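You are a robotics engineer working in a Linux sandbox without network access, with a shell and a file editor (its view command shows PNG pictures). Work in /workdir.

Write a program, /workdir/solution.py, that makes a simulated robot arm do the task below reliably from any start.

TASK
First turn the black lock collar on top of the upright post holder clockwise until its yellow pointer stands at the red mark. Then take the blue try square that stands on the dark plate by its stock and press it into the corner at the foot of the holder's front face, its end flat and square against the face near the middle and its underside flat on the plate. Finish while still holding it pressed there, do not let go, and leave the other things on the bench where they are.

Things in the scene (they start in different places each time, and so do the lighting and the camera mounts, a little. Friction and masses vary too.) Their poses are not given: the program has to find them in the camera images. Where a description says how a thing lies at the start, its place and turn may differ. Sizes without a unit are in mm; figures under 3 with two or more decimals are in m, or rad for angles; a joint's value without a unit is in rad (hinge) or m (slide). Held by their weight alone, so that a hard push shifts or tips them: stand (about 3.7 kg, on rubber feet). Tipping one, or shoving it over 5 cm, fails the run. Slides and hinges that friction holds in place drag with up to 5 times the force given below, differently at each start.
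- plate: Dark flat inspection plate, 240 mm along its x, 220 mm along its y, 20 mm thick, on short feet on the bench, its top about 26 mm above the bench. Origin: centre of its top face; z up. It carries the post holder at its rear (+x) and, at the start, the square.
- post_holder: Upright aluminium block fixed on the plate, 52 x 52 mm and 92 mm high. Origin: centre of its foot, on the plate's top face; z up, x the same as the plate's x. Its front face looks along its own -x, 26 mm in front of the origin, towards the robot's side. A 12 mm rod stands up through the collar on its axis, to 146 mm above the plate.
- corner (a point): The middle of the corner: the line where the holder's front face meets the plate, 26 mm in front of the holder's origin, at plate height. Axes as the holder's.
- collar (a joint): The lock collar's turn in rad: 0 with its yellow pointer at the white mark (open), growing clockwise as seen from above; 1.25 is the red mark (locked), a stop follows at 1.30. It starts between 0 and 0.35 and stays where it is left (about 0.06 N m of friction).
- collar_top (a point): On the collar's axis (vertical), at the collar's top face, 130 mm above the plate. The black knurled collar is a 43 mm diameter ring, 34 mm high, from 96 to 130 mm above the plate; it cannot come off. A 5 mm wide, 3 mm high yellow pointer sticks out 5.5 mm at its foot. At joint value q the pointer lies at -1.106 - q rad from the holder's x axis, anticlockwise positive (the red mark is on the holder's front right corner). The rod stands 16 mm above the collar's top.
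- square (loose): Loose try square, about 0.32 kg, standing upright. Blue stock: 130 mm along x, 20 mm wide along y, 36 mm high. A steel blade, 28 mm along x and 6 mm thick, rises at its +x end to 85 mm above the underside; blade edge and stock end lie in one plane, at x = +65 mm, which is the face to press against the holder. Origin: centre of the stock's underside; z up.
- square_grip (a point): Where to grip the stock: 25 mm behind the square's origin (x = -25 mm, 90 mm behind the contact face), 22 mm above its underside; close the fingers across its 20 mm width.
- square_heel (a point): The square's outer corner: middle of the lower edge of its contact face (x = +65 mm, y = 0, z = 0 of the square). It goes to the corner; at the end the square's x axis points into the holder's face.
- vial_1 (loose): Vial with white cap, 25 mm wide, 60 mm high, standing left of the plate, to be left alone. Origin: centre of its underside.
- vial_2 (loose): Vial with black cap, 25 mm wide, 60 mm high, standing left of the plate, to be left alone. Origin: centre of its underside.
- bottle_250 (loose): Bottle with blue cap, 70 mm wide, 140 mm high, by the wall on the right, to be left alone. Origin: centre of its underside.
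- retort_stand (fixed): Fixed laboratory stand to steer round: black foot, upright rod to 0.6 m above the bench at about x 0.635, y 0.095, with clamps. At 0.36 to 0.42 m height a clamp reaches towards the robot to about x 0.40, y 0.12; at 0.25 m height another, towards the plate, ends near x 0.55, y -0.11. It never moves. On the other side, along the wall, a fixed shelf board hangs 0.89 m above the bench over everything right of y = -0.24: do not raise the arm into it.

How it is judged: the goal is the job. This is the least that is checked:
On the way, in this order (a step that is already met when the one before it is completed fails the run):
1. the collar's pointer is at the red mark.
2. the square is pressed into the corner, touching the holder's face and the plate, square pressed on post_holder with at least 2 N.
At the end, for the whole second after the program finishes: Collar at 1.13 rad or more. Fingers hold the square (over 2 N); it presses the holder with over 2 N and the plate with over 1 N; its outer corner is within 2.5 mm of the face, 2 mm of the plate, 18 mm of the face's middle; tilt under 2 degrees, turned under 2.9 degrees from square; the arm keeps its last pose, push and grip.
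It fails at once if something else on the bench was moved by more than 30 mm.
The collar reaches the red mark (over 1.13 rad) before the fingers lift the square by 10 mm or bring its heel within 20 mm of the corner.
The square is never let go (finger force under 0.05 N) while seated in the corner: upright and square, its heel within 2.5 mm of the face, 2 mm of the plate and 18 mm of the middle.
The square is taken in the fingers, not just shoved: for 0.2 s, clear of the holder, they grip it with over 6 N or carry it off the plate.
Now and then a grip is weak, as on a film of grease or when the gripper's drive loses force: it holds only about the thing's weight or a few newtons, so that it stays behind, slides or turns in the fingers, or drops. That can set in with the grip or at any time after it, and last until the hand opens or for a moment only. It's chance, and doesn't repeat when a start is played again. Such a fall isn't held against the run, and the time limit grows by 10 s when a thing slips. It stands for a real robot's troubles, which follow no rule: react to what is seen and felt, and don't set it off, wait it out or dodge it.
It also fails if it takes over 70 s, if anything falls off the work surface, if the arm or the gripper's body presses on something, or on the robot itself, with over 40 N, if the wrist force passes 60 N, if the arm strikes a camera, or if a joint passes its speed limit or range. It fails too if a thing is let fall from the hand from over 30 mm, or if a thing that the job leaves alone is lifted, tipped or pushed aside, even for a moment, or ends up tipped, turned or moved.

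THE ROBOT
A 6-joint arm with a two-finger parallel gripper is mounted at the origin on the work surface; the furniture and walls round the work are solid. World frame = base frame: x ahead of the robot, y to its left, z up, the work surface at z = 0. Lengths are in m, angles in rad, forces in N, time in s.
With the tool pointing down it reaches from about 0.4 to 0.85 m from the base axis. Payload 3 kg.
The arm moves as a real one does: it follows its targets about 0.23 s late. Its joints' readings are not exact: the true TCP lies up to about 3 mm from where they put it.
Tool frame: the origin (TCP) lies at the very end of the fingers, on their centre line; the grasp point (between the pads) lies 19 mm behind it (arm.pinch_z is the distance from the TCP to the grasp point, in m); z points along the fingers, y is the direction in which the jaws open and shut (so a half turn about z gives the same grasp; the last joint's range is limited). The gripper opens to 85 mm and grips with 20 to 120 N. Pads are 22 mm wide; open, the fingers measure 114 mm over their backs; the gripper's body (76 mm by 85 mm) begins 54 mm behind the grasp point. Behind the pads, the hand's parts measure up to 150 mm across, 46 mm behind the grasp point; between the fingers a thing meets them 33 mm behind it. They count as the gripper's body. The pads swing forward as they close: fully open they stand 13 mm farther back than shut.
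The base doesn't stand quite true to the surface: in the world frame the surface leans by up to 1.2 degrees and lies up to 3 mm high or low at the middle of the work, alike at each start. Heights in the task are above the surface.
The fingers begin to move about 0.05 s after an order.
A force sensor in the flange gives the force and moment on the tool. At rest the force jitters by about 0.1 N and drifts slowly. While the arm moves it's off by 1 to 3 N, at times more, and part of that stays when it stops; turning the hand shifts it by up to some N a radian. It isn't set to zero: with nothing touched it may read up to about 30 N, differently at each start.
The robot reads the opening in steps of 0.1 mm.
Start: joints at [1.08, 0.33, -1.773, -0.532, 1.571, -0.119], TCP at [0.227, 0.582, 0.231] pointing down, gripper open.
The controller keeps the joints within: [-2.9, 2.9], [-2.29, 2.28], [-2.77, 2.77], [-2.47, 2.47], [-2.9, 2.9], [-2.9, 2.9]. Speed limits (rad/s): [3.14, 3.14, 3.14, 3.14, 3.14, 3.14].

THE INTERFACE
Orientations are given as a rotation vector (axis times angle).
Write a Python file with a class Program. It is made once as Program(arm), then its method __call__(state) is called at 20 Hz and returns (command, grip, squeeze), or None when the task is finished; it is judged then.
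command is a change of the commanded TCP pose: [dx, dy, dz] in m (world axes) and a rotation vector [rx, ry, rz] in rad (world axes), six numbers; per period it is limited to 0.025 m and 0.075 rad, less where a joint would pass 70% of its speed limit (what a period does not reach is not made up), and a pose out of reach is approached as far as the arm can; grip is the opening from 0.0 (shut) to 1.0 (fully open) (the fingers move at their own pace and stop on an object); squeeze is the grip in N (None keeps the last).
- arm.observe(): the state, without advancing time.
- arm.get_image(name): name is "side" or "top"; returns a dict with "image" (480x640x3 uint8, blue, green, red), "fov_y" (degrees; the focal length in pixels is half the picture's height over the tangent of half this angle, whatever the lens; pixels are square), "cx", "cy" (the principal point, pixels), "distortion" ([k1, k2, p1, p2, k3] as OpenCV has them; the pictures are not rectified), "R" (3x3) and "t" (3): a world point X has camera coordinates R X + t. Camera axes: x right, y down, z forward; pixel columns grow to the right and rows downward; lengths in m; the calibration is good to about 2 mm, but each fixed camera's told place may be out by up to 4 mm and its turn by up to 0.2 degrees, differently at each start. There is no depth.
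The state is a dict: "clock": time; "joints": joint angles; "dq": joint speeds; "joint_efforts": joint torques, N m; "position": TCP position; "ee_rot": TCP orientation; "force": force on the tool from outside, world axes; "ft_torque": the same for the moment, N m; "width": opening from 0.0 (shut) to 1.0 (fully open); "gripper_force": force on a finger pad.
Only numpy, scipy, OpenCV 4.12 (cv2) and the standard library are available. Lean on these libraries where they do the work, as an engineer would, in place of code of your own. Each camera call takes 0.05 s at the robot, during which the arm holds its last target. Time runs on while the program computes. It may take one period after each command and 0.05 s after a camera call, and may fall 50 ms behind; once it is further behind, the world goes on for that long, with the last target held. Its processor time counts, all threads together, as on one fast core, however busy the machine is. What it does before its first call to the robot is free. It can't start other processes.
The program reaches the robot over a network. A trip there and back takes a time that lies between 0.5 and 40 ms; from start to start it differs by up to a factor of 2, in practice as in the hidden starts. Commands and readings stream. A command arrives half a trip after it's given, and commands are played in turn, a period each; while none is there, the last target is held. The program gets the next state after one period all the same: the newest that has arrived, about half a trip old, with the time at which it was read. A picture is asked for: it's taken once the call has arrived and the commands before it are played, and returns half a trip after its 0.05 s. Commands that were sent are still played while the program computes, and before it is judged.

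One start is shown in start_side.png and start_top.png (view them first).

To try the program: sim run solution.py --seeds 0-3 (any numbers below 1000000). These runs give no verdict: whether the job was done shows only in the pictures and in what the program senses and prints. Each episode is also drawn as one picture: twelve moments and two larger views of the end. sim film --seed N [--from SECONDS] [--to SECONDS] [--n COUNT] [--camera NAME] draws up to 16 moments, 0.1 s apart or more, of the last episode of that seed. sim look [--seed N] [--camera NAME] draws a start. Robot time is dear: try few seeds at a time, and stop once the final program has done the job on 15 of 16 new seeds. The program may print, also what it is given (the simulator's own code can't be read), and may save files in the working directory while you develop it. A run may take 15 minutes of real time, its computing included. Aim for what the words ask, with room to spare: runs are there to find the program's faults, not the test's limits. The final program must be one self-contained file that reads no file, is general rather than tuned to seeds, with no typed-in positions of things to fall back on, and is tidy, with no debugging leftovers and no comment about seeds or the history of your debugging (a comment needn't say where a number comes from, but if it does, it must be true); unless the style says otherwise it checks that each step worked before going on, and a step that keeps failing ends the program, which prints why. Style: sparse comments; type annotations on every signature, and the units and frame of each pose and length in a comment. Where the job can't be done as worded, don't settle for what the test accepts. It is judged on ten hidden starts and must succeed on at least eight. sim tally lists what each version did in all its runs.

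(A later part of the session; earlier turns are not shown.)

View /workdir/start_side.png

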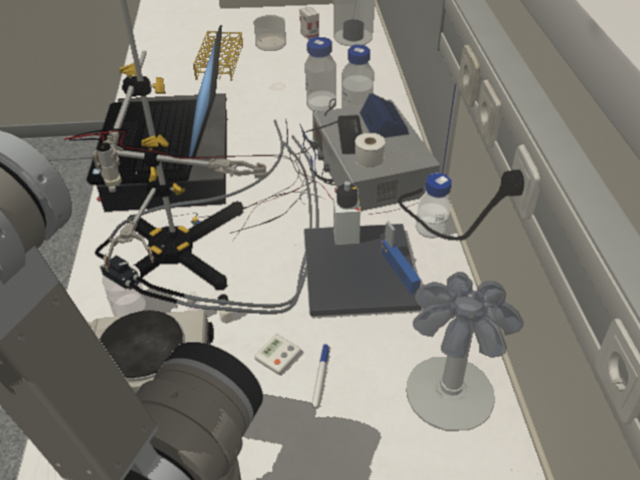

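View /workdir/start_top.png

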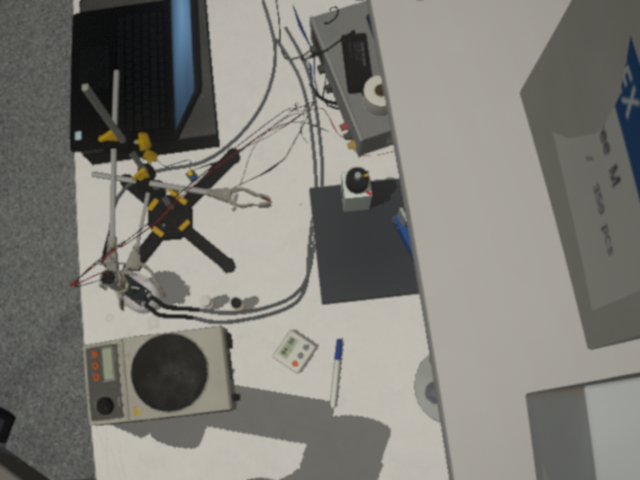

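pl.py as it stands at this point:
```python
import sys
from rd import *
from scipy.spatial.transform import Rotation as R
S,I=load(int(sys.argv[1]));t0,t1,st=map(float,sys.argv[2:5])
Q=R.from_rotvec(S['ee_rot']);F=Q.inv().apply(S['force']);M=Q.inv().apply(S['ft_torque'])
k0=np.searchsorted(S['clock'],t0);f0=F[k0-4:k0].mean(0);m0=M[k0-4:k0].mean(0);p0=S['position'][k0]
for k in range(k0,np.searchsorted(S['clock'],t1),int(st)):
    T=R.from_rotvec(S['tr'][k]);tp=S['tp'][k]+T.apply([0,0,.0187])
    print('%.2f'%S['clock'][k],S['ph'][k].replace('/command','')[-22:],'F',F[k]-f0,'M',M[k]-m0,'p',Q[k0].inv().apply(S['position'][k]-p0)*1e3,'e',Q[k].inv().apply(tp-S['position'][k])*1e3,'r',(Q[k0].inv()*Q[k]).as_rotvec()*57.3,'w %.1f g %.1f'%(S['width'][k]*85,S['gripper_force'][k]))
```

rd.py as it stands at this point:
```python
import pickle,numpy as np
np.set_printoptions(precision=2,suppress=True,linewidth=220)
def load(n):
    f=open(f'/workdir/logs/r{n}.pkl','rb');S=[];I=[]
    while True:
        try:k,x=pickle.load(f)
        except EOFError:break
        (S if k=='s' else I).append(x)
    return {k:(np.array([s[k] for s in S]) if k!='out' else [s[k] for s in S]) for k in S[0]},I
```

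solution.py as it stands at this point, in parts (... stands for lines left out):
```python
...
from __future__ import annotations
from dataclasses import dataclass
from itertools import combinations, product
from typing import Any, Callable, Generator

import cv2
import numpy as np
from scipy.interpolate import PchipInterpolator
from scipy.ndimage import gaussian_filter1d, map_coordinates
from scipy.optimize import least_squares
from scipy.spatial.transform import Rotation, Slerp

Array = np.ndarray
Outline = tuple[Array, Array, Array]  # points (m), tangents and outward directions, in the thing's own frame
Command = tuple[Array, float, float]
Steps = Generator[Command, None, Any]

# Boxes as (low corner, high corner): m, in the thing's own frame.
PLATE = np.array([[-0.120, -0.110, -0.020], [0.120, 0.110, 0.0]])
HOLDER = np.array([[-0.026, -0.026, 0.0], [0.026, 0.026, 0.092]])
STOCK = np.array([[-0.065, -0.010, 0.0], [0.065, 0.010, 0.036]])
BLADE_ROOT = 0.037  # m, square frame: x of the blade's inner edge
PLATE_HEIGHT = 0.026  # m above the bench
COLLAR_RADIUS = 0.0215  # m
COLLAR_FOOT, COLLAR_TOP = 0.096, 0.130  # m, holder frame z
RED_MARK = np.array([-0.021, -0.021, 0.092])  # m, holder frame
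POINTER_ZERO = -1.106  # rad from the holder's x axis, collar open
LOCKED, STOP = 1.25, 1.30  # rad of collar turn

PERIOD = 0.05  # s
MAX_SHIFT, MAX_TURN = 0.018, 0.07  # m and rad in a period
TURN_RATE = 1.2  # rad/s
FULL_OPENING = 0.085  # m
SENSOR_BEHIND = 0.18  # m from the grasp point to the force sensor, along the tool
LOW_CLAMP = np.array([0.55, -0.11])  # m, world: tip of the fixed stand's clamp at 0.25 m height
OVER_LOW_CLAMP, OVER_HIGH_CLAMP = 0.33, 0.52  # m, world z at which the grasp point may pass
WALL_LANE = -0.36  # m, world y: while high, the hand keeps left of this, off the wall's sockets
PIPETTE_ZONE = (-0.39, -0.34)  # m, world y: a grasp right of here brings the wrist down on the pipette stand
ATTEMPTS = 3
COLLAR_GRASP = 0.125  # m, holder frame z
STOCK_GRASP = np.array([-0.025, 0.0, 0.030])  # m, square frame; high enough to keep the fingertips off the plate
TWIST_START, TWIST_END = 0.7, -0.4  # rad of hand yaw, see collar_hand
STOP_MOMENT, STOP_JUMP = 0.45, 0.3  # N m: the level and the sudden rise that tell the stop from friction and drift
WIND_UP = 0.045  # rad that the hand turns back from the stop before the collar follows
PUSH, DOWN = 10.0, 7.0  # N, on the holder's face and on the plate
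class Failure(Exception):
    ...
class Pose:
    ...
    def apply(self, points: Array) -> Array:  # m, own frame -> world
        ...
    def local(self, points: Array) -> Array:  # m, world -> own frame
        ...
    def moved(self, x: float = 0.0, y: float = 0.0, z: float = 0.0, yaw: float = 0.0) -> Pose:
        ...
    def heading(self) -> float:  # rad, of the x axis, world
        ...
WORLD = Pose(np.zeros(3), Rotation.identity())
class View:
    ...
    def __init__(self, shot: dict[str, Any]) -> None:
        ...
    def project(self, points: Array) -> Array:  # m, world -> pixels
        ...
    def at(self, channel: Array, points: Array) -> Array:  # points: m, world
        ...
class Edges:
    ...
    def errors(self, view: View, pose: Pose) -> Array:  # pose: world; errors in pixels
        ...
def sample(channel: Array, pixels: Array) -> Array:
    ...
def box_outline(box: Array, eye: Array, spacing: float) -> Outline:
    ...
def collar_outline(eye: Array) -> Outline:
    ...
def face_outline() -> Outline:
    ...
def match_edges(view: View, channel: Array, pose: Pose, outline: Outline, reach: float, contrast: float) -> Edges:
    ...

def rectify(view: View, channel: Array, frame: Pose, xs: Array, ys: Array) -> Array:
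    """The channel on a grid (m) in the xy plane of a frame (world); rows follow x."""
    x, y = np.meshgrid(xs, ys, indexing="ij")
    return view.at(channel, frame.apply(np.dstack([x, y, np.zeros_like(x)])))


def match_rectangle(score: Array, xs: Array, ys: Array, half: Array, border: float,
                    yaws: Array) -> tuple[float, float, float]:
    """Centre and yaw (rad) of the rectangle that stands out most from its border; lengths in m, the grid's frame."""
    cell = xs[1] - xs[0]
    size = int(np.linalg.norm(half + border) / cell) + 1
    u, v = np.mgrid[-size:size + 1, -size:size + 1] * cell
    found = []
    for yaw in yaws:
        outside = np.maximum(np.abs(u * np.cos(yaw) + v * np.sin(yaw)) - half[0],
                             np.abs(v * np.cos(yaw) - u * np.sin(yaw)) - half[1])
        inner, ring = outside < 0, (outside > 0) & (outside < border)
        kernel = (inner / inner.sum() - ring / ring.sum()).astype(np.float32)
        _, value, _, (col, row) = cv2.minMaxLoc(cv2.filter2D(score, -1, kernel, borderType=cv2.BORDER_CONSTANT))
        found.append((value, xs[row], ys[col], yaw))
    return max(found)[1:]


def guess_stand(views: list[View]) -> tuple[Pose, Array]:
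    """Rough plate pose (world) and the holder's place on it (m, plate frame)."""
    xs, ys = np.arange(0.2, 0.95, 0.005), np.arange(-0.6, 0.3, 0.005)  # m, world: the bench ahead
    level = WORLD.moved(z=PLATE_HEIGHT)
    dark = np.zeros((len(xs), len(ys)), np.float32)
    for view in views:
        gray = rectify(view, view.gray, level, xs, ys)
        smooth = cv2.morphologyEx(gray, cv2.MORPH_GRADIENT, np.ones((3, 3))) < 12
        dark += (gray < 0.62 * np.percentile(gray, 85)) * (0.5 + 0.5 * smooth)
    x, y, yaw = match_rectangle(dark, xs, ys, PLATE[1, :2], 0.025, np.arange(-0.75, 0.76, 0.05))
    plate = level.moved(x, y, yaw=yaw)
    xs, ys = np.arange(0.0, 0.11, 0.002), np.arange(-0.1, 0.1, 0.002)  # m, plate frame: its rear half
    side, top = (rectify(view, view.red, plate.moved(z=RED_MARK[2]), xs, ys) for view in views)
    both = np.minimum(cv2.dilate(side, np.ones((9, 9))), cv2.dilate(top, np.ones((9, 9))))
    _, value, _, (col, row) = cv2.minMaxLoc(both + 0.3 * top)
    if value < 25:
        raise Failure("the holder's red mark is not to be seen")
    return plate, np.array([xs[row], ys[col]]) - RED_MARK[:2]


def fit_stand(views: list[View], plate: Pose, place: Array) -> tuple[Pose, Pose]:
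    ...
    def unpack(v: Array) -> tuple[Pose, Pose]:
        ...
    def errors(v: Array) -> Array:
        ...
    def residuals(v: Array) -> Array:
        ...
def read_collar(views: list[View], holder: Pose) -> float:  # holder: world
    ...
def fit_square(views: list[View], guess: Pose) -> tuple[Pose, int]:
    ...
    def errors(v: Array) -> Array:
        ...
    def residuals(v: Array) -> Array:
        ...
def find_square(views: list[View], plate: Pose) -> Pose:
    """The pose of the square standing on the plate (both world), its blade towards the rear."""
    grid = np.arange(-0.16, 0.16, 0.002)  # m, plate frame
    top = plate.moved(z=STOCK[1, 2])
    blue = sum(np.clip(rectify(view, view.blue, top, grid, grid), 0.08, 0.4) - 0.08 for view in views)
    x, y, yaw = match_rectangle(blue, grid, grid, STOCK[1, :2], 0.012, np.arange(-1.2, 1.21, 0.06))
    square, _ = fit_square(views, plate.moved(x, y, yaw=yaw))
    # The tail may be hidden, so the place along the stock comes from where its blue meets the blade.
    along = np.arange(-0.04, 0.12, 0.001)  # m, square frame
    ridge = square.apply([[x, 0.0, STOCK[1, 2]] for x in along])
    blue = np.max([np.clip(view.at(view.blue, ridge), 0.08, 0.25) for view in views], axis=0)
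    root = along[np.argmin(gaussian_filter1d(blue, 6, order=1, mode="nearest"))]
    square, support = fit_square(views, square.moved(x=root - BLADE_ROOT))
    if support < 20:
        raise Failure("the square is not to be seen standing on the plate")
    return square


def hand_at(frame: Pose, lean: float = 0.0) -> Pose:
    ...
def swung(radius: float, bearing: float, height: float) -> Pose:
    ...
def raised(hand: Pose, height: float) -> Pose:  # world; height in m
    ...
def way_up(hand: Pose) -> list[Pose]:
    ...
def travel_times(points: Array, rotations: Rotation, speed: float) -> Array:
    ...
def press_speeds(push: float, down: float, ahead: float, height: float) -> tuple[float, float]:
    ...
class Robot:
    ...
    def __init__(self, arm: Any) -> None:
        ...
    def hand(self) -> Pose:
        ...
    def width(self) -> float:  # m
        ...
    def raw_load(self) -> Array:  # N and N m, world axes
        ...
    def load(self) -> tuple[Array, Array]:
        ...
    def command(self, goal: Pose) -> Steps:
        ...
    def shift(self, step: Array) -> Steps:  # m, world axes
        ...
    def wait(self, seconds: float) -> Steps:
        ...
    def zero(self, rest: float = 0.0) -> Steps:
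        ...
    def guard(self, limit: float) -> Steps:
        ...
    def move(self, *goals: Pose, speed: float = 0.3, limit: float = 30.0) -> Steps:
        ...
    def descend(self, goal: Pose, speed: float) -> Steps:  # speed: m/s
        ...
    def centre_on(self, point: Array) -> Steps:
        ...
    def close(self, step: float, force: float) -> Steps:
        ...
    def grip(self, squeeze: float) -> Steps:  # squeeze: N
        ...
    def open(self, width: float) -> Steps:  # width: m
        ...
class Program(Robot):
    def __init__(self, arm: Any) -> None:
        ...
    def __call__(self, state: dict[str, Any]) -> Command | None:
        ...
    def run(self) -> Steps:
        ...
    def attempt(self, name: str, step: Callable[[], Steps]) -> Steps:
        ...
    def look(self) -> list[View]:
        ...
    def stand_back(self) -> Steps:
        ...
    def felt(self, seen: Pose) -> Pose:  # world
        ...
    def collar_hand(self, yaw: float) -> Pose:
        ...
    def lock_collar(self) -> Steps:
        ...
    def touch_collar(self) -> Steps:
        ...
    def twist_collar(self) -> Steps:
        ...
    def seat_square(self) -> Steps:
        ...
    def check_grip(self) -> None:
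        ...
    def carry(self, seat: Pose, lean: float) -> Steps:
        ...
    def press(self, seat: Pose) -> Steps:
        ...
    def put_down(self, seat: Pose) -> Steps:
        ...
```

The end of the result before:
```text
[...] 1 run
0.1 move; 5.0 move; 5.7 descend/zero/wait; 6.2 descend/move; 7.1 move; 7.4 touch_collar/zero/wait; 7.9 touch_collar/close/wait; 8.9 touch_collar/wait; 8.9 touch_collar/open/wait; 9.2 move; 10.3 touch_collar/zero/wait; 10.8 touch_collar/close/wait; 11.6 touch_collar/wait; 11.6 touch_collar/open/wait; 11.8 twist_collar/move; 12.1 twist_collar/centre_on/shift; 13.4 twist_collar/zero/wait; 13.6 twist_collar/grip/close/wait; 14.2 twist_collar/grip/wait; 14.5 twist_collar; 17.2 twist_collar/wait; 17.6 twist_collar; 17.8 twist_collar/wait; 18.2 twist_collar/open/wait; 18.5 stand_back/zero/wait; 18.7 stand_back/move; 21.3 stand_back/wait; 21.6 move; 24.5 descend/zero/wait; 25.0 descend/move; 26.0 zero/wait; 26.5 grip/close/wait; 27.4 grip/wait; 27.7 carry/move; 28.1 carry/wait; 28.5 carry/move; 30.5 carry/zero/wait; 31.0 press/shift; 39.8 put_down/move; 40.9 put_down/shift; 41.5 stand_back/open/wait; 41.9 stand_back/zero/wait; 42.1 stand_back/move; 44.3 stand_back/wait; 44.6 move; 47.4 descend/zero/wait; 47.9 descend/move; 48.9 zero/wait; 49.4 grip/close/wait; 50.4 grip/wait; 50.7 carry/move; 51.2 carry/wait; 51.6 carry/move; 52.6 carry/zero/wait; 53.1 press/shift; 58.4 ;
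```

```bash
cd /workdir; python3 pl.py 23 31 42.4 4 | cut -c1-175
```

View /workdir/pics/film_85_111.png

```text
31.01 eat_square/press/shift F [ 0.48 -0.02 -0.06] M [-0. -0.  0.] p [0. 0. 0.] e [0.72 0.15 1.22] r [0. 0. 0.] w 19.7 g 28.5
31.21 eat_square/press/shift F [ 0.73 -0.58 -0.49] M [-0.03 -0.   -0.02] p [ 0.38 -0.05  0.43] e [1.32 0.2  1.  ] r [ 0.04 -0.04 -0.01] w 19.7 g 28.4
31.41 eat_square/press/shift F [ 0.5   0.03 -0.67] M [-0.03 -0.   -0.01] p [ 1.21 -0.08  0.72] e [1.46 0.23 0.92] r [ 0.06 -0.05 -0.01] w 19.7 g 28.4
31.61 eat_square/press/shift F [ 0.12 -0.65 -0.51] M [ 0.   -0.01  0.03] p [ 2.18 -0.08  0.95] e [1.48 0.23 0.89] r [ 0.07 -0.06 -0.02] w 19.7 g 28.4
31.81 eat_square/press/shift F [ 1.2  -0.85  0.77] M [ 0.02  0.   -0.01] p [ 3.16 -0.08  1.16] e [1.48 0.24 0.89] r [ 0.07 -0.06 -0.02] w 19.7 g 28.4
32.01 eat_square/press/shift F [ 0.91 -0.44  0.08] M [-0.02  0.   -0.03] p [ 4.13 -0.09  1.38] e [1.49 0.24 0.87] r [ 0.07 -0.06 -0.02] w 19.7 g 28.4
32.21 eat_square/press/shift F [ 0.38  0.09 -0.29] M [-0.  0. -0.] p [ 5.11 -0.09  1.58] e [1.49 0.24 0.87] r [ 0.07 -0.06 -0.02] w 19.7 g 28.4
32.41 eat_square/press/shift F [-0.2   0.26 -0.3 ] M [-0.02  0.    0.  ] p [ 6.09 -0.09  1.8 ] e [1.49 0.25 0.86] r [ 0.07 -0.06 -0.02] w 19.7 g 28.4
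32.61 eat_square/press/shift F [-0.25 -0.67 -0.33] M [-0.02  0.    0.01] p [ 7.08 -0.1   2.  ] e [1.45 0.25 0.77] r [ 0.07 -0.06 -0.02] w 19.7 g 28.4
32.81 eat_square/press/shift F [ 0.44 -0.4   0.36] M [ 0.   -0.01 -0.01] p [ 8.03 -0.09  2.14] e [1.31 0.24 0.68] r [ 0.07 -0.06 -0.02] w 19.7 g 28.4
33.01 eat_square/press/shift F [ 0.15 -0.37 -0.24] M [-0.   -0.01  0.01] p [ 8.91 -0.09  2.22] e [1.15 0.24 0.67] r [ 0.07 -0.06 -0.02] w 19.7 g 28.4
33.21 eat_square/press/shift F [ 0.75 -0.16 -0.09] M [-0.02 -0.01 -0.01] p [ 9.66 -0.1   2.29] e [1.01 0.25 0.69] r [ 0.07 -0.06 -0.02] w 19.7 g 28.4
33.41 eat_square/press/shift F [-0.77 -0.79 -1.19] M [-0.01 -0.08  0.01] p [10.34 -0.05  2.31] e [0.87 0.19 0.78] r [ 0.06 -0.06 -0.02] w 19.7 g 28.5
33.61 eat_square/press/shift F [-2.41 -0.87 -4.82] M [ 0.07 -0.41 -0.  ] p [10.96  0.14  2.2 ] e [0.68 0.01 0.95] r [ 0.03 -0.04 -0.01] w 19.7 g 28.7
33.81 eat_square/press/shift F [-3.78 -0.83 -8.73] M [ 0.13 -0.76 -0.02] p [11.46  0.29  2.11] e [ 0.51 -0.14  0.99] r [ 0.01 -0.03 -0.  ] w 19.7 g 29.0
34.01 eat_square/press/shift F [-4.06 -0.15 -9.44] M [ 0.11 -0.85 -0.03] p [11.86  0.38  2.02] e [ 0.39 -0.23  1.01] r [-0.01 -0.03 -0.  ] w 19.7 g 29.1
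34.21 eat_square/press/shift F [-4.19 -0.04 -9.29] M [ 0.07 -0.85 -0.04] p [12.14  0.42  1.94] e [ 0.38 -0.27  1.02] r [-0.01 -0.03  0.  ] w 19.7 g 29.1
34.41 eat_square/press/shift F [-4.17  0.18 -9.7 ] M [ 0.09 -0.86 -0.02] p [12.42  0.43  1.88] e [ 0.37 -0.28  1.02] r [-0.01 -0.03  0.  ] w 19.7 g 29.1
34.61 eat_square/press/shift F [-4.38 -0.03 -9.16] M [ 0.08 -0.84 -0.02] p [12.67  0.44  1.81] e [ 0.39 -0.29  1.02] r [-0.02 -0.03  0.  ] w 19.7 g 29.1
34.81 eat_square/press/shift F [-3.95  0.03 -9.14] M [ 0.07 -0.83 -0.03] p [12.93  0.45  1.75] e [ 0.4  -0.3   1.01] r [-0.02 -0.04  0.  ] w 19.7 g 29.1
35.01 eat_square/press/shift F [-4.16 -0.47 -8.64] M [ 0.1  -0.81 -0.03] p [13.19  0.46  1.68] e [ 0.41 -0.31  1.01] r [-0.02 -0.04  0.  ] w 19.7 g 29.1
35.21 eat_square/press/shift F [-4.43 -0.11 -8.98] M [ 0.09 -0.83 -0.01] p [13.46  0.46  1.61] e [ 0.42 -0.32  1.01] r [-0.02 -0.04  0.  ] w 19.7 g 29.1
35.41 eat_square/press/shift F [-4.51  0.32 -8.57] M [ 0.1  -0.81 -0.01] p [13.71  0.48  1.54] e [ 0.44 -0.33  1.01] r [-0.02 -0.04  0.  ] w 19.7 g 29.1
35.61 eat_square/press/shift F [-4.36  0.34 -8.27] M [ 0.11 -0.82 -0.02] p [13.98  0.48  1.47] e [ 0.44 -0.34  1.01] r [-0.03 -0.05  0.  ] w 19.7 g 29.1
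35.81 eat_square/press/shift F [-4.29 -0.39 -8.76] M [ 0.06 -0.83 -0.04] p [14.24  0.49  1.4 ] e [ 0.45 -0.35  1.01] r [-0.03 -0.05  0.  ] w 19.7 g 29.1
36.01 eat_square/press/shift F [-4.84 -0.06 -9.23] M [ 0.07 -0.82 -0.03] p [14.5   0.5   1.34] e [ 0.46 -0.35  1.01] r [-0.03 -0.05  0.  ] w 19.7 g 29.1
36.21 eat_square/press/shift F [-4.31  0.08 -9.36] M [ 0.07 -0.82 -0.02] p [14.76  0.5   1.28] e [ 0.48 -0.35  1.  ] r [-0.03 -0.06  0.  ] w 19.7 g 29.1
36.41 eat_square/press/shift F [-3.85 -0.35 -9.26] M [ 0.07 -0.82 -0.05] p [15.01  0.52  1.21] e [ 0.49 -0.37  1.  ] r [-0.04 -0.06  0.  ] w 19.7 g 29.0
36.61 eat_square/press/shift F [-4.09 -0.38 -9.01] M [ 0.06 -0.83 -0.05] p [15.27  0.53  1.14] e [ 0.5  -0.38  1.  ] r [-0.04 -0.06  0.  ] w 19.7 g 29.0
36.81 eat_square/press/shift F [-4.02 -0.73 -9.32] M [ 0.07 -0.81 -0.01] p [15.53  0.54  1.08] e [ 0.51 -0.39  0.99] r [-0.04 -0.06  0.  ] w 19.7 g 29.0
37.01 eat_square/press/shift F [-4.52 -0.56 -9.19] M [ 0.06 -0.79 -0.03] p [15.8   0.54  1.01] e [ 0.52 -0.39  0.99] r [-0.04 -0.07  0.  ] w 19.7 g 29.0
37.21 eat_square/press/shift F [-4.37 -0.48 -9.27] M [ 0.06 -0.82 -0.03] p [16.06  0.55  0.94] e [ 0.53 -0.4   0.99] r [-0.04 -0.07  0.  ] w 19.7 g 29.0
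37.41 eat_square/press/shift F [-4.5  -0.09 -9.26] M [ 0.07 -0.8  -0.02] p [16.32  0.56  0.87] e [ 0.54 -0.42  1.  ] r [-0.05 -0.07  0.  ] w 19.7 g 29.0
37.61 eat_square/press/shift F [-4.31 -0.11 -8.78] M [ 0.07 -0.8  -0.03] p [16.57  0.57  0.8 ] e [ 0.56 -0.43  1.  ] r [-0.05 -0.08  0.  ] w 19.7 g 29.0
37.81 eat_square/press/shift F [-4.38 -0.7  -9.2 ] M [ 0.06 -0.8  -0.03] p [16.84  0.58  0.74] e [ 0.56 -0.43  0.99] r [-0.05 -0.08  0.  ] w 19.7 g 29.0
38.01 eat_square/press/shift F [-4.64 -0.43 -9.3 ] M [ 0.08 -0.81 -0.02] p [17.1   0.59  0.67] e [ 0.58 -0.44  0.99] r [-0.06 -0.08  0.  ] w 19.7 g 29.0
38.21 eat_square/press/shift F [-4.15 -0.02 -9.44] M [ 0.07 -0.79 -0.02] p [17.36  0.59  0.61] e [ 0.59 -0.44  0.98] r [-0.06 -0.08  0.  ] w 19.7 g 29.0
38.41 eat_square/press/shift F [-4.25 -0.58 -9.31] M [ 0.05 -0.79 -0.02] p [17.62  0.6   0.54] e [ 0.6  -0.45  0.98] r [-0.06 -0.09  0.  ] w 19.7 g 29.0
38.61 eat_square/press/shift F [-4.46 -0.62 -8.73] M [ 0.09 -0.81 -0.02] p [17.88  0.61  0.47] e [ 0.61 -0.46  0.98] r [-0.06 -0.09  0.  ] w 19.7 g 29.0
38.81 eat_square/press/shift F [-3.78 -0.69 -8.64] M [ 0.08 -0.78 -0.03] p [18.14  0.61  0.41] e [ 0.62 -0.47  0.98] r [-0.06 -0.09  0.  ] w 19.7 g 29.0
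39.01 eat_square/press/shift F [-4.02 -0.19 -8.45] M [ 0.09 -0.78 -0.01] p [18.4   0.62  0.34] e [ 0.63 -0.47  0.98] r [-0.07 -0.1   0.  ] w 19.7 g 29.0
39.21 eat_square/press/shift F [-4.12 -0.24 -8.7 ] M [ 0.08 -0.77 -0.03] p [18.66  0.63  0.28] e [ 0.64 -0.48  0.97] r [-0.07 -0.1   0.  ] w 19.7 g 29.0
39.41 eat_square/press/shift F [-4.15 -0.97 -8.07] M [ 0.08 -0.77 -0.01] p [18.93  0.64  0.2 ] e [ 0.65 -0.5   0.98] r [-0.07 -0.1   0.  ] w 19.7 g 29.0
39.61 eat_square/press/shift F [-3.49 -0.07 -8.17] M [-0.05 -0.73 -0.03] p [19.34  0.56  0.1 ] e [ 0.51 -0.41  1.01] r [-0.04 -0.06  0.  ] w 19.7 g 29.0
39.81 t_square/put_down/move F [-3.75 -0.33 -8.82] M [ 0.06 -0.82 -0.04] p [19.61  0.54  0.04] e [ 0.26 -0.41  1.03] r [-0.04 -0.06  0.  ] w 19.7 g 29.0
40.01 t_square/put_down/move F [-3.49 -0.15 -8.53] M [ 0.03 -0.77 -0.05] p [19.77  0.55 -0.01] e [-7.96 -1.14  1.35] r [-0.04 -0.06  0.  ] w 19.7 g 29.0
40.21 t_square/put_down/move F [ -1.82   2.9  -24.22] M [-0.58 -0.42 -0.02] p [19.2  -0.12  0.27] e [-19.91   1.17   1.63] r [-0.01 -0.1  -0.01] w 19.7 g 30.7
40.41 t_square/put_down/move F [ -0.09  -0.83 -10.8 ] M [ 0.05 -0.08 -0.02] p [10.37 -2.35  2.38] e [-13.14  16.45  -0.14] r [ 0.28 -0.22 -0.23] w 19.7 g 29.4
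40.61 t_square/put_down/move F [ 0.04 -1.7  -5.01] M [ 0.07 -0.07 -0.01] p [3.02 4.13 4.11] e [-7.56 23.1  -1.55] r [ 0.56 -0.21 -0.31] w 19.7 g 28.7
40.81 t_square/put_down/move F [ 0.9   0.32 -1.08] M [-0.05 -0.01 -0.03] p [-2.5  18.89  1.14] e [-2.92 16.44  1.92] r [ 0.14  0.05 -0.07] w 19.7 g 28.6
41.01 _square/put_down/shift F [ 0.19  0.11 -0.84] M [-0.07  0.01  0.  ] p [-4.09 31.85  0.38] e [-1.13  3.65  3.61] r [-0.18  0.22  0.07] w 19.7 g 28.6
41.21 _square/put_down/shift F [ 0.78 -0.32 -0.09] M [-0.03 -0.   -0.02] p [-5.01 34.76  2.39] e [0.09 0.77 2.77] r [-0.01  0.04  0.02] w 19.7 g 28.6
41.41 _square/put_down/shift F [ 0.29 -0.16  0.32] M [-0.03  0.01  0.01] p [-5.16 34.92  4.21] e [0.51 0.63 2.11] r [ 0.11 -0.08 -0.02] w 19.7 g 28.6
41.61 t/stand_back/open/wait F [-0.01 -0.26 -3.58] M [-0.02 -0.12 -0.01] p [-5.29 34.44  6.12] e [0.71 1.11 0.48] r [ 0.25 -0.21 -0.06] w 22.0 g 0.0
41.81 t/stand_back/open/wait F [-0.05 -1.2  -3.96] M [-0.03 -0.13 -0.02] p [-4.94 34.89  6.3 ] e [0.37 0.66 0.31] r [ 0.16 -0.16 -0.04] w 44.6 g 0.0
42.01 t/stand_back/zero/wait F [-0.57 -0.96 -3.95] M [-0.03 -0.12  0.02] p [-4.72 35.2   6.13] e [0.15 0.34 0.48] r [ 0.09 -0.1  -0.02] w 44.6 g 0.0
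42.21 ttempt/stand_back/move F [-1.13 -1.17 -3.65] M [-0.03 -0.15  0.02] p [-4.65 35.3   6.04] e [ -5.34  -0.07 -21.55] r [ 0.07 -0.09 -0.02] w 44.6 g 0.0
```

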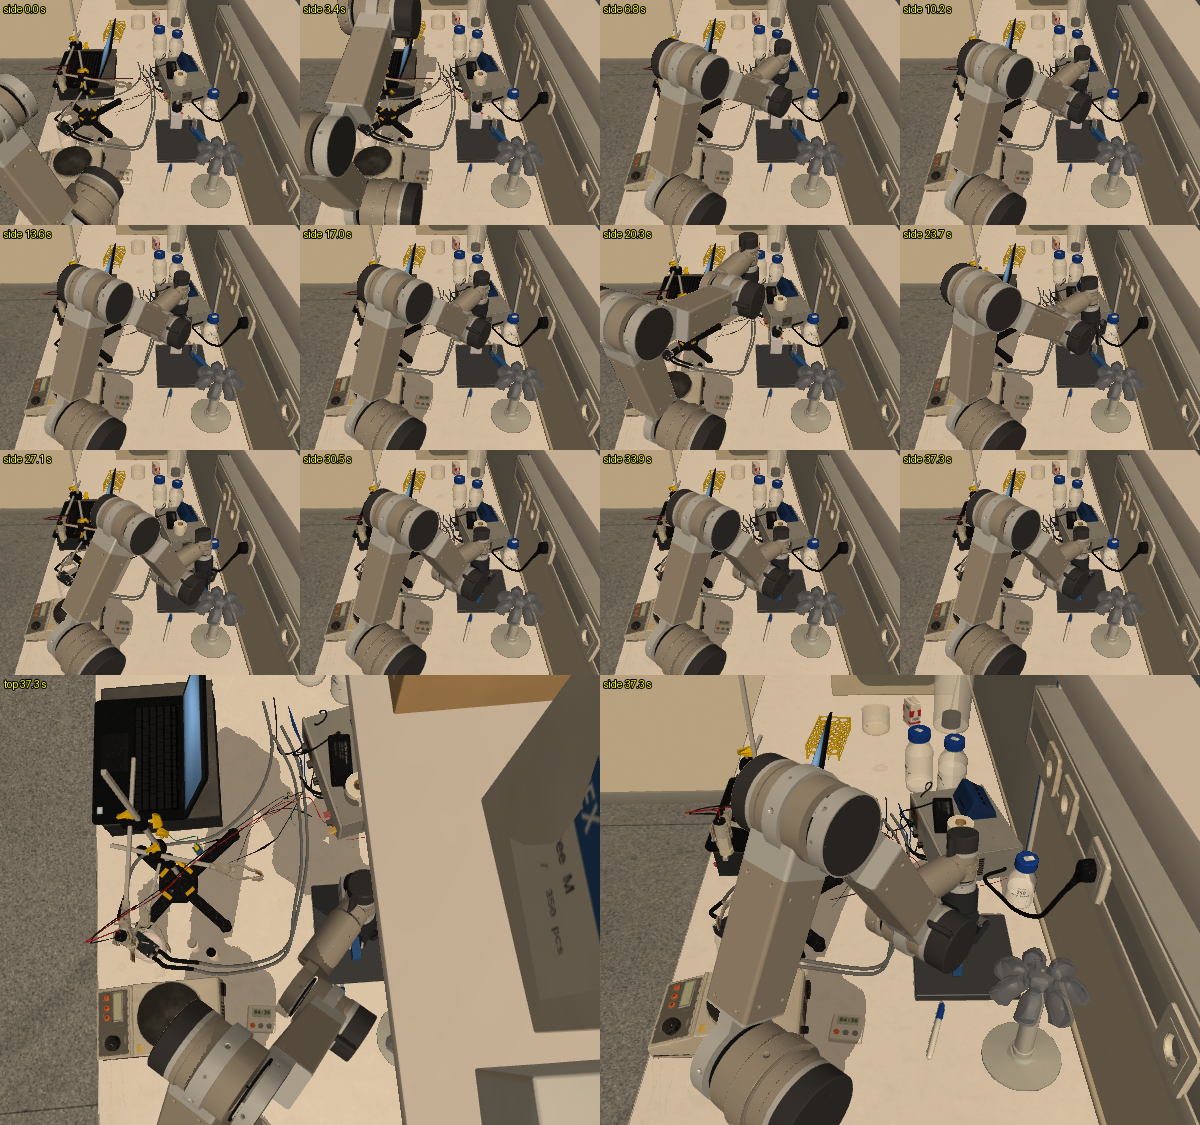

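```bash
cd /workdir; sim run dev.py --seeds 2000-2000; cat > sq.py <<'E'
from rd import *
import cv2,sys, solution as s
T=[]
orig=s.fit_square
def fs(v,g):
    r=orig(v,g);print('   guess',pl.local(g.p)*1e3,'fit',pl.local(r[0].p)*1e3,'%.1f'%np.degrees(r[0].heading()-pl.heading()),r[1]);return r
s.fit_square=fs
for n in sys.argv[1:]:
    S,I=load(n);V0=[s.View(d) for _,_,d in I[:2]];pl,h=s.fit_stand(V0,*s.guess_stand(V0))
    for j in (0,2):
        V=[s.View(d) for _,_,d in I[j:j+2]];pl,h=s.fit_stand(V,pl,pl.local(h.p)[:2]);print(n,j,h.p*1e3,pl.local(h.p)*1e3);sq=s.find_square(V,pl)
    R=[]
    for vw,(_,_,d) in zip(V,I[2:4]):
        c=vw.project(sq.apply([0.0,0,0.03])).astype(int)-[35,50];K=6
        im=cv2.resize(d['image'][c[1]:c[1]+100,c[0]:c[0]+70],None,fx=K,fy=K,interpolation=cv2.INTER_CUBIC)
        f=lambda p:tuple(np.round((p-c+.5)*K-.5).astype(int))
        for p in vw.project(sq.apply(np.r_[s.box_outline(s.STOCK,sq.local(vw.eye),.005)[0],[[.065,0,.085],[.037,0,.085],[.037,0,.036]]])): cv2.circle(im,f(p),1,(0,255,255),-1)
        R.append(im)
    T.append(np.hstack(R))
cv2.imwrite('z.png',np.hstack(T))
E
python3 sq.py 23 25
```

View /workdir/z.png

```text
seed 2000: ran (38.31 s, 1.28 s of it while the program computed)
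  peaks (forces smoothed over 0.04 s; joint_speed as a share of its limit): {'wrist_N': 28.23, 'joint_speed': 0.37}
  printed:
    log 25
    Collar locked: the pointer is seen at 1.26 rad.
    Square seated: 14 N forwards, 21 N down, +1.4 mm ahead of and +0.2 mm above where expected.
    hold 36.9917 [-14.5   3.   20.2] pitch 1.23 in -0.87 2.32 corr [-3.167 -3.432  0.   ] rot [-0.066  6.056 -0.009]
seed 2000 drawn, picture: /workdir/pics/film_86_2000.png
1 run
23 0 [ 543.92 -289.46   27.01] [87.3  20.24  0.  ]
   guess [ -4. -60.  -0.] fit [ -2.84 -61.87  -0.  ] 32.4 22
   guess [ -4.53 -62.95   0.  ] fit [ -4.79 -62.51   0.  ] 32.9 23
23 2 [ 544.34 -290.01   26.78] [87.36 20.02 -0.  ]
   guess [ -4. -60.  -0.] fit [ -2.77 -61.99   0.  ] 32.7 21
   guess [ -3.61 -62.53  -0.  ] fit [ -3.67 -62.44   0.  ] 32.6 21
25 0 [ 630.08 -272.25   25.48] [86.12 19.29  0.  ]
   guess [-22. -76.  -0.] fit [-16.25 -77.71   0.  ] 3.1 173
   guess [-14.25 -77.6   -0.  ] fit [-16.25 -77.71  -0.  ] 3.1 173
25 2 [ 629.94 -272.4    25.58] [86.04 19.11 -0.  ]
   guess [-22. -76.  -0.] fit [-16.31 -77.74   0.  ] 3.1 173
   guess [-14.31 -77.63   0.  ] fit [-16.31 -77.74   0.  ] 3.1 173
```

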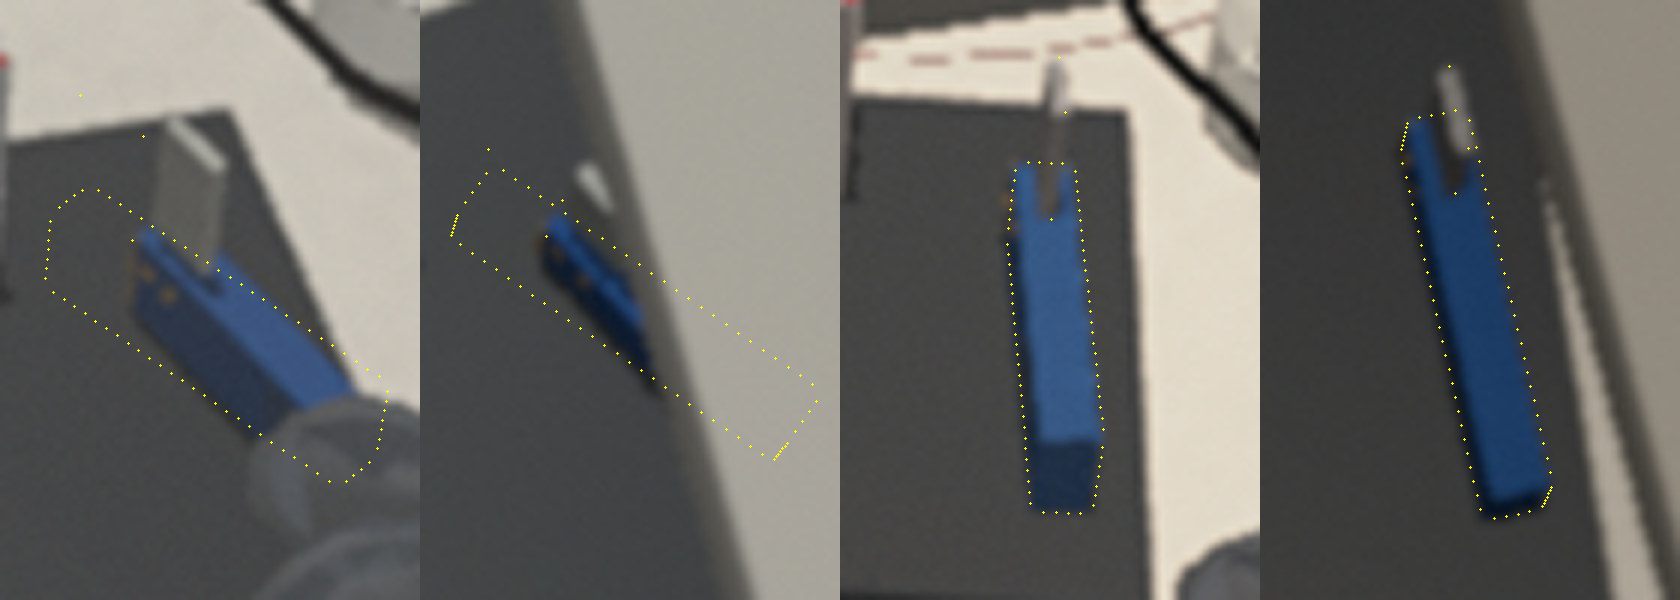

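```bash
cd /workdir; python3 - <<'E'
s=open('solution.py').read()
def rep(a,b):
    global s
    assert s.count(a)==1,a
    s=s.replace(a,b)
a=s.index("def match_rectangle");b=s.index("def guess_stand")
s=s[:a]+'''def match_template(score: Array, xs: Array, ys: Array, yaws: Array,
                   template: Callable[[float], Array]) -> tuple[float, float, float]:
    """The place (m, on the score's grid) and yaw (rad) at which the template for that yaw scores best."""
    found = []
    for yaw in yaws:
        response = cv2.filter2D(score, -1, template(yaw), borderType=cv2.BORDER_REPLICATE)
        _, value, _, (col, row) = cv2.minMaxLoc(response)
        found.append((value, xs[row], ys[col], yaw))
    return max(found)[1:]


def silhouette(box: Array, yaw: float, parallax: Array, cell: float) -> Array:
    """Mask of a box (m, own frame) turned by yaw (rad), on a grid of cells (m) round its origin; rows follow x.

    A point's image lies parallax (m per m of its height) from its foot.
    """
    corners = Rotation.from_euler("z", yaw).apply(list(product(*box.T)))
    cells = (corners[:, :2] + corners[:, 2:] * parallax) / cell + 60
    mask = np.zeros((121, 121), np.float32)
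    return cv2.fillConvexPoly(mask, cv2.convexHull(np.int32(cells[:, ::-1] * 16)), 1.0, shift=4)


'''+s[b:]
rep('''    xs, ys = np.arange(0.2, 0.95, 0.005), np.arange(-0.6, 0.3, 0.005)  # m, world: the bench ahead
''','''    cell = 0.005  # m

    def template(yaw: float) -> Array:
        inner, outer = (silhouette(PLATE + [[-border], [border]], yaw, np.zeros(2), cell) for border in (0, 0.025))
        return inner / inner.sum() - (outer - inner) / (outer - inner).sum()

    xs, ys = np.arange(0.2, 0.95, cell), np.arange(-0.6, 0.3, cell)  # m, world: the bench ahead
''')
rep("match_rectangle(dark, xs, ys, PLATE[1, :2], 0.025, np.arange(-0.75, 0.76, 0.05))","match_template(dark, xs, ys, np.arange(-0.75, 0.76, 0.05), template)")
rep("BLADE_ROOT = 0.037  # m, square frame: x of the blade's inner edge\n","BLADE = np.array([[0.037, -0.003, 0.036], [0.065, 0.003, 0.085]])\n")
a=s.index("    grid = np.arange(-0.16, 0.16, 0.002)");b=s.index("    if support < 20")
s=s[:a]+'''    side, cell = views[0], 0.002  # m
    grid = np.arange(-0.16, 0.2, cell)  # m, plate frame
    eye = plate.local(side.eye)
    parallax = -eye[:2] / eye[2]

    def template(yaw: float) -> Array:
        # The tail may be hidden, so the stock's front half counts for more.
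        stock, front, blade = (silhouette(box, yaw, parallax, cell)
                               for box in (STOCK, STOCK * [[0, 1, 1], [1, 1, 1]], BLADE))
        weights = (stock + 2 * front) * (1 - blade)
        ring = cv2.dilate(stock, np.ones((13, 13))) * (weights == 0)
        return weights / weights.sum() - 1.5 * ring / ring.sum()

    blue = np.clip(rectify(side, side.blue, plate, grid, grid), 0.06, 0.16)
    x, y, yaw = match_template(blue, grid, grid, np.arange(-0.9, 0.91, 0.04), template)
    square, support = fit_square(views, plate.moved(x, y, yaw=yaw))
'''+s[b:]
rep("gaussian_filter1d, ","")
open('sol2.py','w').write(s)
E
cat > occ.py <<'E'
import pickle,glob,cv2,time,sys,numpy as np
import sol2 as s, solution as old
from rd import load
from multiprocessing import Pool
np.set_printoptions(precision=1,suppress=True,linewidth=200)
sup=[]
o=s.fit_square
def fs(v,g):
    r=o(v,g);sup.append(r[1]);return r
s.fit_square=fs
def one(f):
    if isinstance(f,tuple): I=load(f[0])[1]; d={'side':I[f[1]][2],'top':I[f[1]+1][2]}
    else: d=pickle.load(open(f,'rb'))
    V=[s.View(d[n]) for n in('side','top')]
    pl,h=s.fit_stand(V,*s.guess_stand(V));t=time.process_time();sq=s.find_square(V,pl);t=time.process_time()-t
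    ref=old.find_square(V,pl);n0=sup[-1]
    e=lambda a,b:np.r_[b.local(a.apply([-.025,0,0]))[:2]*1e3+[25,0],np.degrees(a.heading()-b.heading())]
    out=[e(sq,ref)];ns=[n0]
    for cut in(-.02,.005):
        im=d['side']['image'].copy();c=V[0].project(sq.apply([cut,0,.036]))+[3,30]
        cv2.circle(im,tuple(c.astype(int)),30,tuple(map(int,im[330,450])),-1)
        W=[s.View(dict(d['side'],image=im)),s.View(dict(d['top'],image=im*0+120))]
        for w,v in zip(W,V):w.offset=v.offset
        try: out.append(e(s.find_square(W,pl),sq))
        except s.Failure: out.append(np.full(3,np.nan))
        ns.append(sup[-1])
    return np.r_[np.concatenate(out),ns,t*1e3,pl.local(h.p)[:2]*1e3]
if __name__=='__main__':
    F=sorted(glob.glob('data/*'))+sorted(glob.glob('data2/*'))+[(23,0),(23,2),(15,2),(24,2),(10,2),(21,4),(16,4),(23,4)]
    r=np.array(Pool(4).map(one,F))
    for f,x in zip(F,r):
        if abs(x[:3]).max()>1.5 or not abs(x[3:9]).max()<3 or x[9]<70: print(str(f)[-12:],x)
    print(np.nanmedian(abs(r),0),np.nanmax(abs(r),0),np.nanmin(r,0),np.isnan(r).sum(0))
E
OMP_NUM_THREADS=1 python3 occ.py
```

```text
data/c0.pkl [ -0.    0.    0.    1.   -1.4   1.2  25.2  -1.1   0.2 169.   46.   34.  549.4  86.7  20.3]
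data/c10.pkl [  0.    0.   -0.    2.3  -0.6   0.4   3.2  -0.7   0.4  76.   42.   28.  610.5  86.8  17.8]
data/c15.pkl [  0.    0.   -0.   -0.4   1.3  -0.5   4.4   1.1  -0.3 167.   47.   30.  530.5  86.1  20. ]
data/c2.pkl [ -0.    0.   -0.   -3.9   1.3  -1.   -1.2   1.2  -0.5 138.   37.   24.  572.7  85.9  19.7]
data/c3.pkl [ -0.    0.   -0.    1.    2.4  -0.9  29.4   3.1  -3.  151.   34.   29.  556.5  86.7  19.7]
data/c4.pkl [  0.    0.    0.   24.7   0.8   2.3  32.1  -0.2   3.7 136.   38.   26.  580.2  86.8  19.6]
data/c6.pkl [  0.1  -0.   -0.   17.3   1.7  -1.3  33.2   2.4  -2.8 162.   41.   33.  515.3  86.7  20. ]
data/c7.pkl [ -0.   -0.    0.    0.5  -0.2   0.3   nan   nan   nan 149.   40.   19.  572.8  87.5  20.5]
data/c8.pkl [  0.   -0.    0.   12.2   0.4  -3.8  14.4   2.7  -5.  145.   25.   20.  562.   86.7  19.1]
3_178931.pkl [  0.    0.    0.    4.    1.7  -1.3  -5.9   1.8  -1.1 150.   39.   31.  533.9  86.5  19. ]
5_848199.pkl [ -0.   -0.   -0.   -1.7  -1.    0.6  -3.4   0.4  -0.2 117.   40.   29.  516.7  87.9  19.6]
8_636575.pkl [ -0.   -0.    0.   18.9   0.7  -0.4  28.4   1.   -0.4 180.   44.   31.  623.1  87.   20.2]
2_429553.pkl [  0.   -0.    0.   14.2   1.3  -1.3  36.5   1.2  -1.4 138.   44.   32.  627.5  85.5  20. ]
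1_713475.pkl [ -0.   -0.   -0.   -1.5  -0.3   0.3   4.1   0.7  -0.4 173.   46.   28.  501.1  85.6  19.3]
5_758372.pkl [  0.   -0.    0.   -4.   -1.1   1.1  -3.7  -1.4   1.2 163.   38.   25.  619.6  86.8  19. ]
7_482711.pkl [  0.   -0.   -0.    9.4   0.3   0.   18.7   0.7  -0.7 178.   44.   32.  642.6  85.8  20.2]
6_459173.pkl [  0.   -0.   -0.   -1.2  -1.5   1.6  -1.4  -3.2   3.   50.   39.   26.  590.7  85.   19.5]
3_635958.pkl [ -0.    0.   -0.   18.5  -0.5   1.1  29.8  -0.6   1.2 176.   44.   31.  620.7  85.6  18.7]
7_504182.pkl [ -0.    0.   -0.   23.9   1.   -6.2   nan   nan   nan 124.   22.   16.  659.   87.   19.3]
0_365182.pkl [ -0.   -0.   -0.   -4.   -1.    1.8  -3.8  -1.9   2.4 139.   39.   24.  577.9  85.6  18.8]
4_388735.pkl [ -0.   -0.    0.   -3.9   1.2  -1.   -3.4   1.9  -1.4 155.   40.   29.  627.   86.9  20.4]
6_891741.pkl [  0.2   0.1  -0.    5.2   0.   -0.1   nan   nan   nan  33.   29.   19.  511.1  85.6  19.2]
3_954776.pkl [  0.   -0.    0.    9.9  -0.3   0.3  24.7  -0.1  -0.4 178.   47.   32.  635.7  85.8  20. ]
1_206039.pkl [ -0.   -0.   -0.   -0.3   1.   -0.4  -3.3   1.6  -0.9 149.   44.   32.  524.9  86.6  20.8]
6_110706.pkl [ -0.   -0.   -0.    nan   nan   nan   nan   nan   nan 164.   19.   16.  536.9  87.3  18.6]
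26_73729.pkl [  0.   -0.   -0.   -1.4  -0.3   0.6  -4.1  -0.4   0.8 171.   45.   32.  556.   85.6  18.8]
2_814805.pkl [  0.   -0.   -0.   20.1  -0.1   0.4  26.   -0.4   0.5 181.   45.   32.  617.5  86.5  20.6]
4_591233.pkl [  0.   -0.   -0.   -3.2  -1.5   2.3  -2.3  -2.    2.2 152.   38.   26.  587.1  85.5  18.7]
8_933172.pkl [ -0.   -0.    0.   -2.9  -2.8   2.6  -2.7  -3.7   3.1 142.   37.   25.  604.9  87.2  19.6]
0_571723.pkl [  0.    0.   -0.   20.4   0.6  -0.5  38.   -1.    2.3  90.   44.   29.  576.3  86.7  20.2]
7_933376.pkl [  0.9   0.   -0.    0.3  -0.2   0.2  30.    0.7  -4.3  44.   39.   21.  565.9  86.9  19.2]
1_996112.pkl [ -0.    0.   -0.   -0.9  -0.5   0.8  19.6   1.   -1.7 171.   45.   32.  499.2  86.6  19.9]
(23, 0) [-26.8   7.1 -13.4  -1.4  -0.7   0.4  -1.4  -1.1   0.7  67.   40.   27.  637.   87.3  20.2]
(23, 2) [-27.3   7.3 -13.2  -2.   -0.8   0.5  -1.8  -1.1   0.6  66.   39.   25.  619.   87.4  20. ]
(15, 2) [  0.4   0.    0.   41.   -1.2  -3.8   nan   nan   nan  33.   22.   19.  639.4  85.5  19.4]
(24, 2) [  0.    0.   -0.   -1.4  -2.    2.1  -1.4  -3.1   2.9  51.   39.   26.  612.8  84.9  19.5]
(16, 4) [ -0.    0.    0.    0.2   1.2  -0.9  37.4   0.3   1.6 146.   44.   32.  642.1  85.6  20. ]
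[  0.    0.    0.    1.7   0.7   0.7   2.    1.    0.8 150.5  40.   28.  579.   86.5  19.6] [ 27.3   7.3  13.4  41.    2.8   6.2  38.    3.7   5.  181.   47.   34.  868.   87.9  20.8] [-27.3  -0.  -13.4  -4.   -2.8  -6.2  -5.9  -3.7  -5.   33.   19.   16.  492.5  84.7  17.8] [0 0 0 1 1 1 5 5 5 0 0 0 0 0 0]
```

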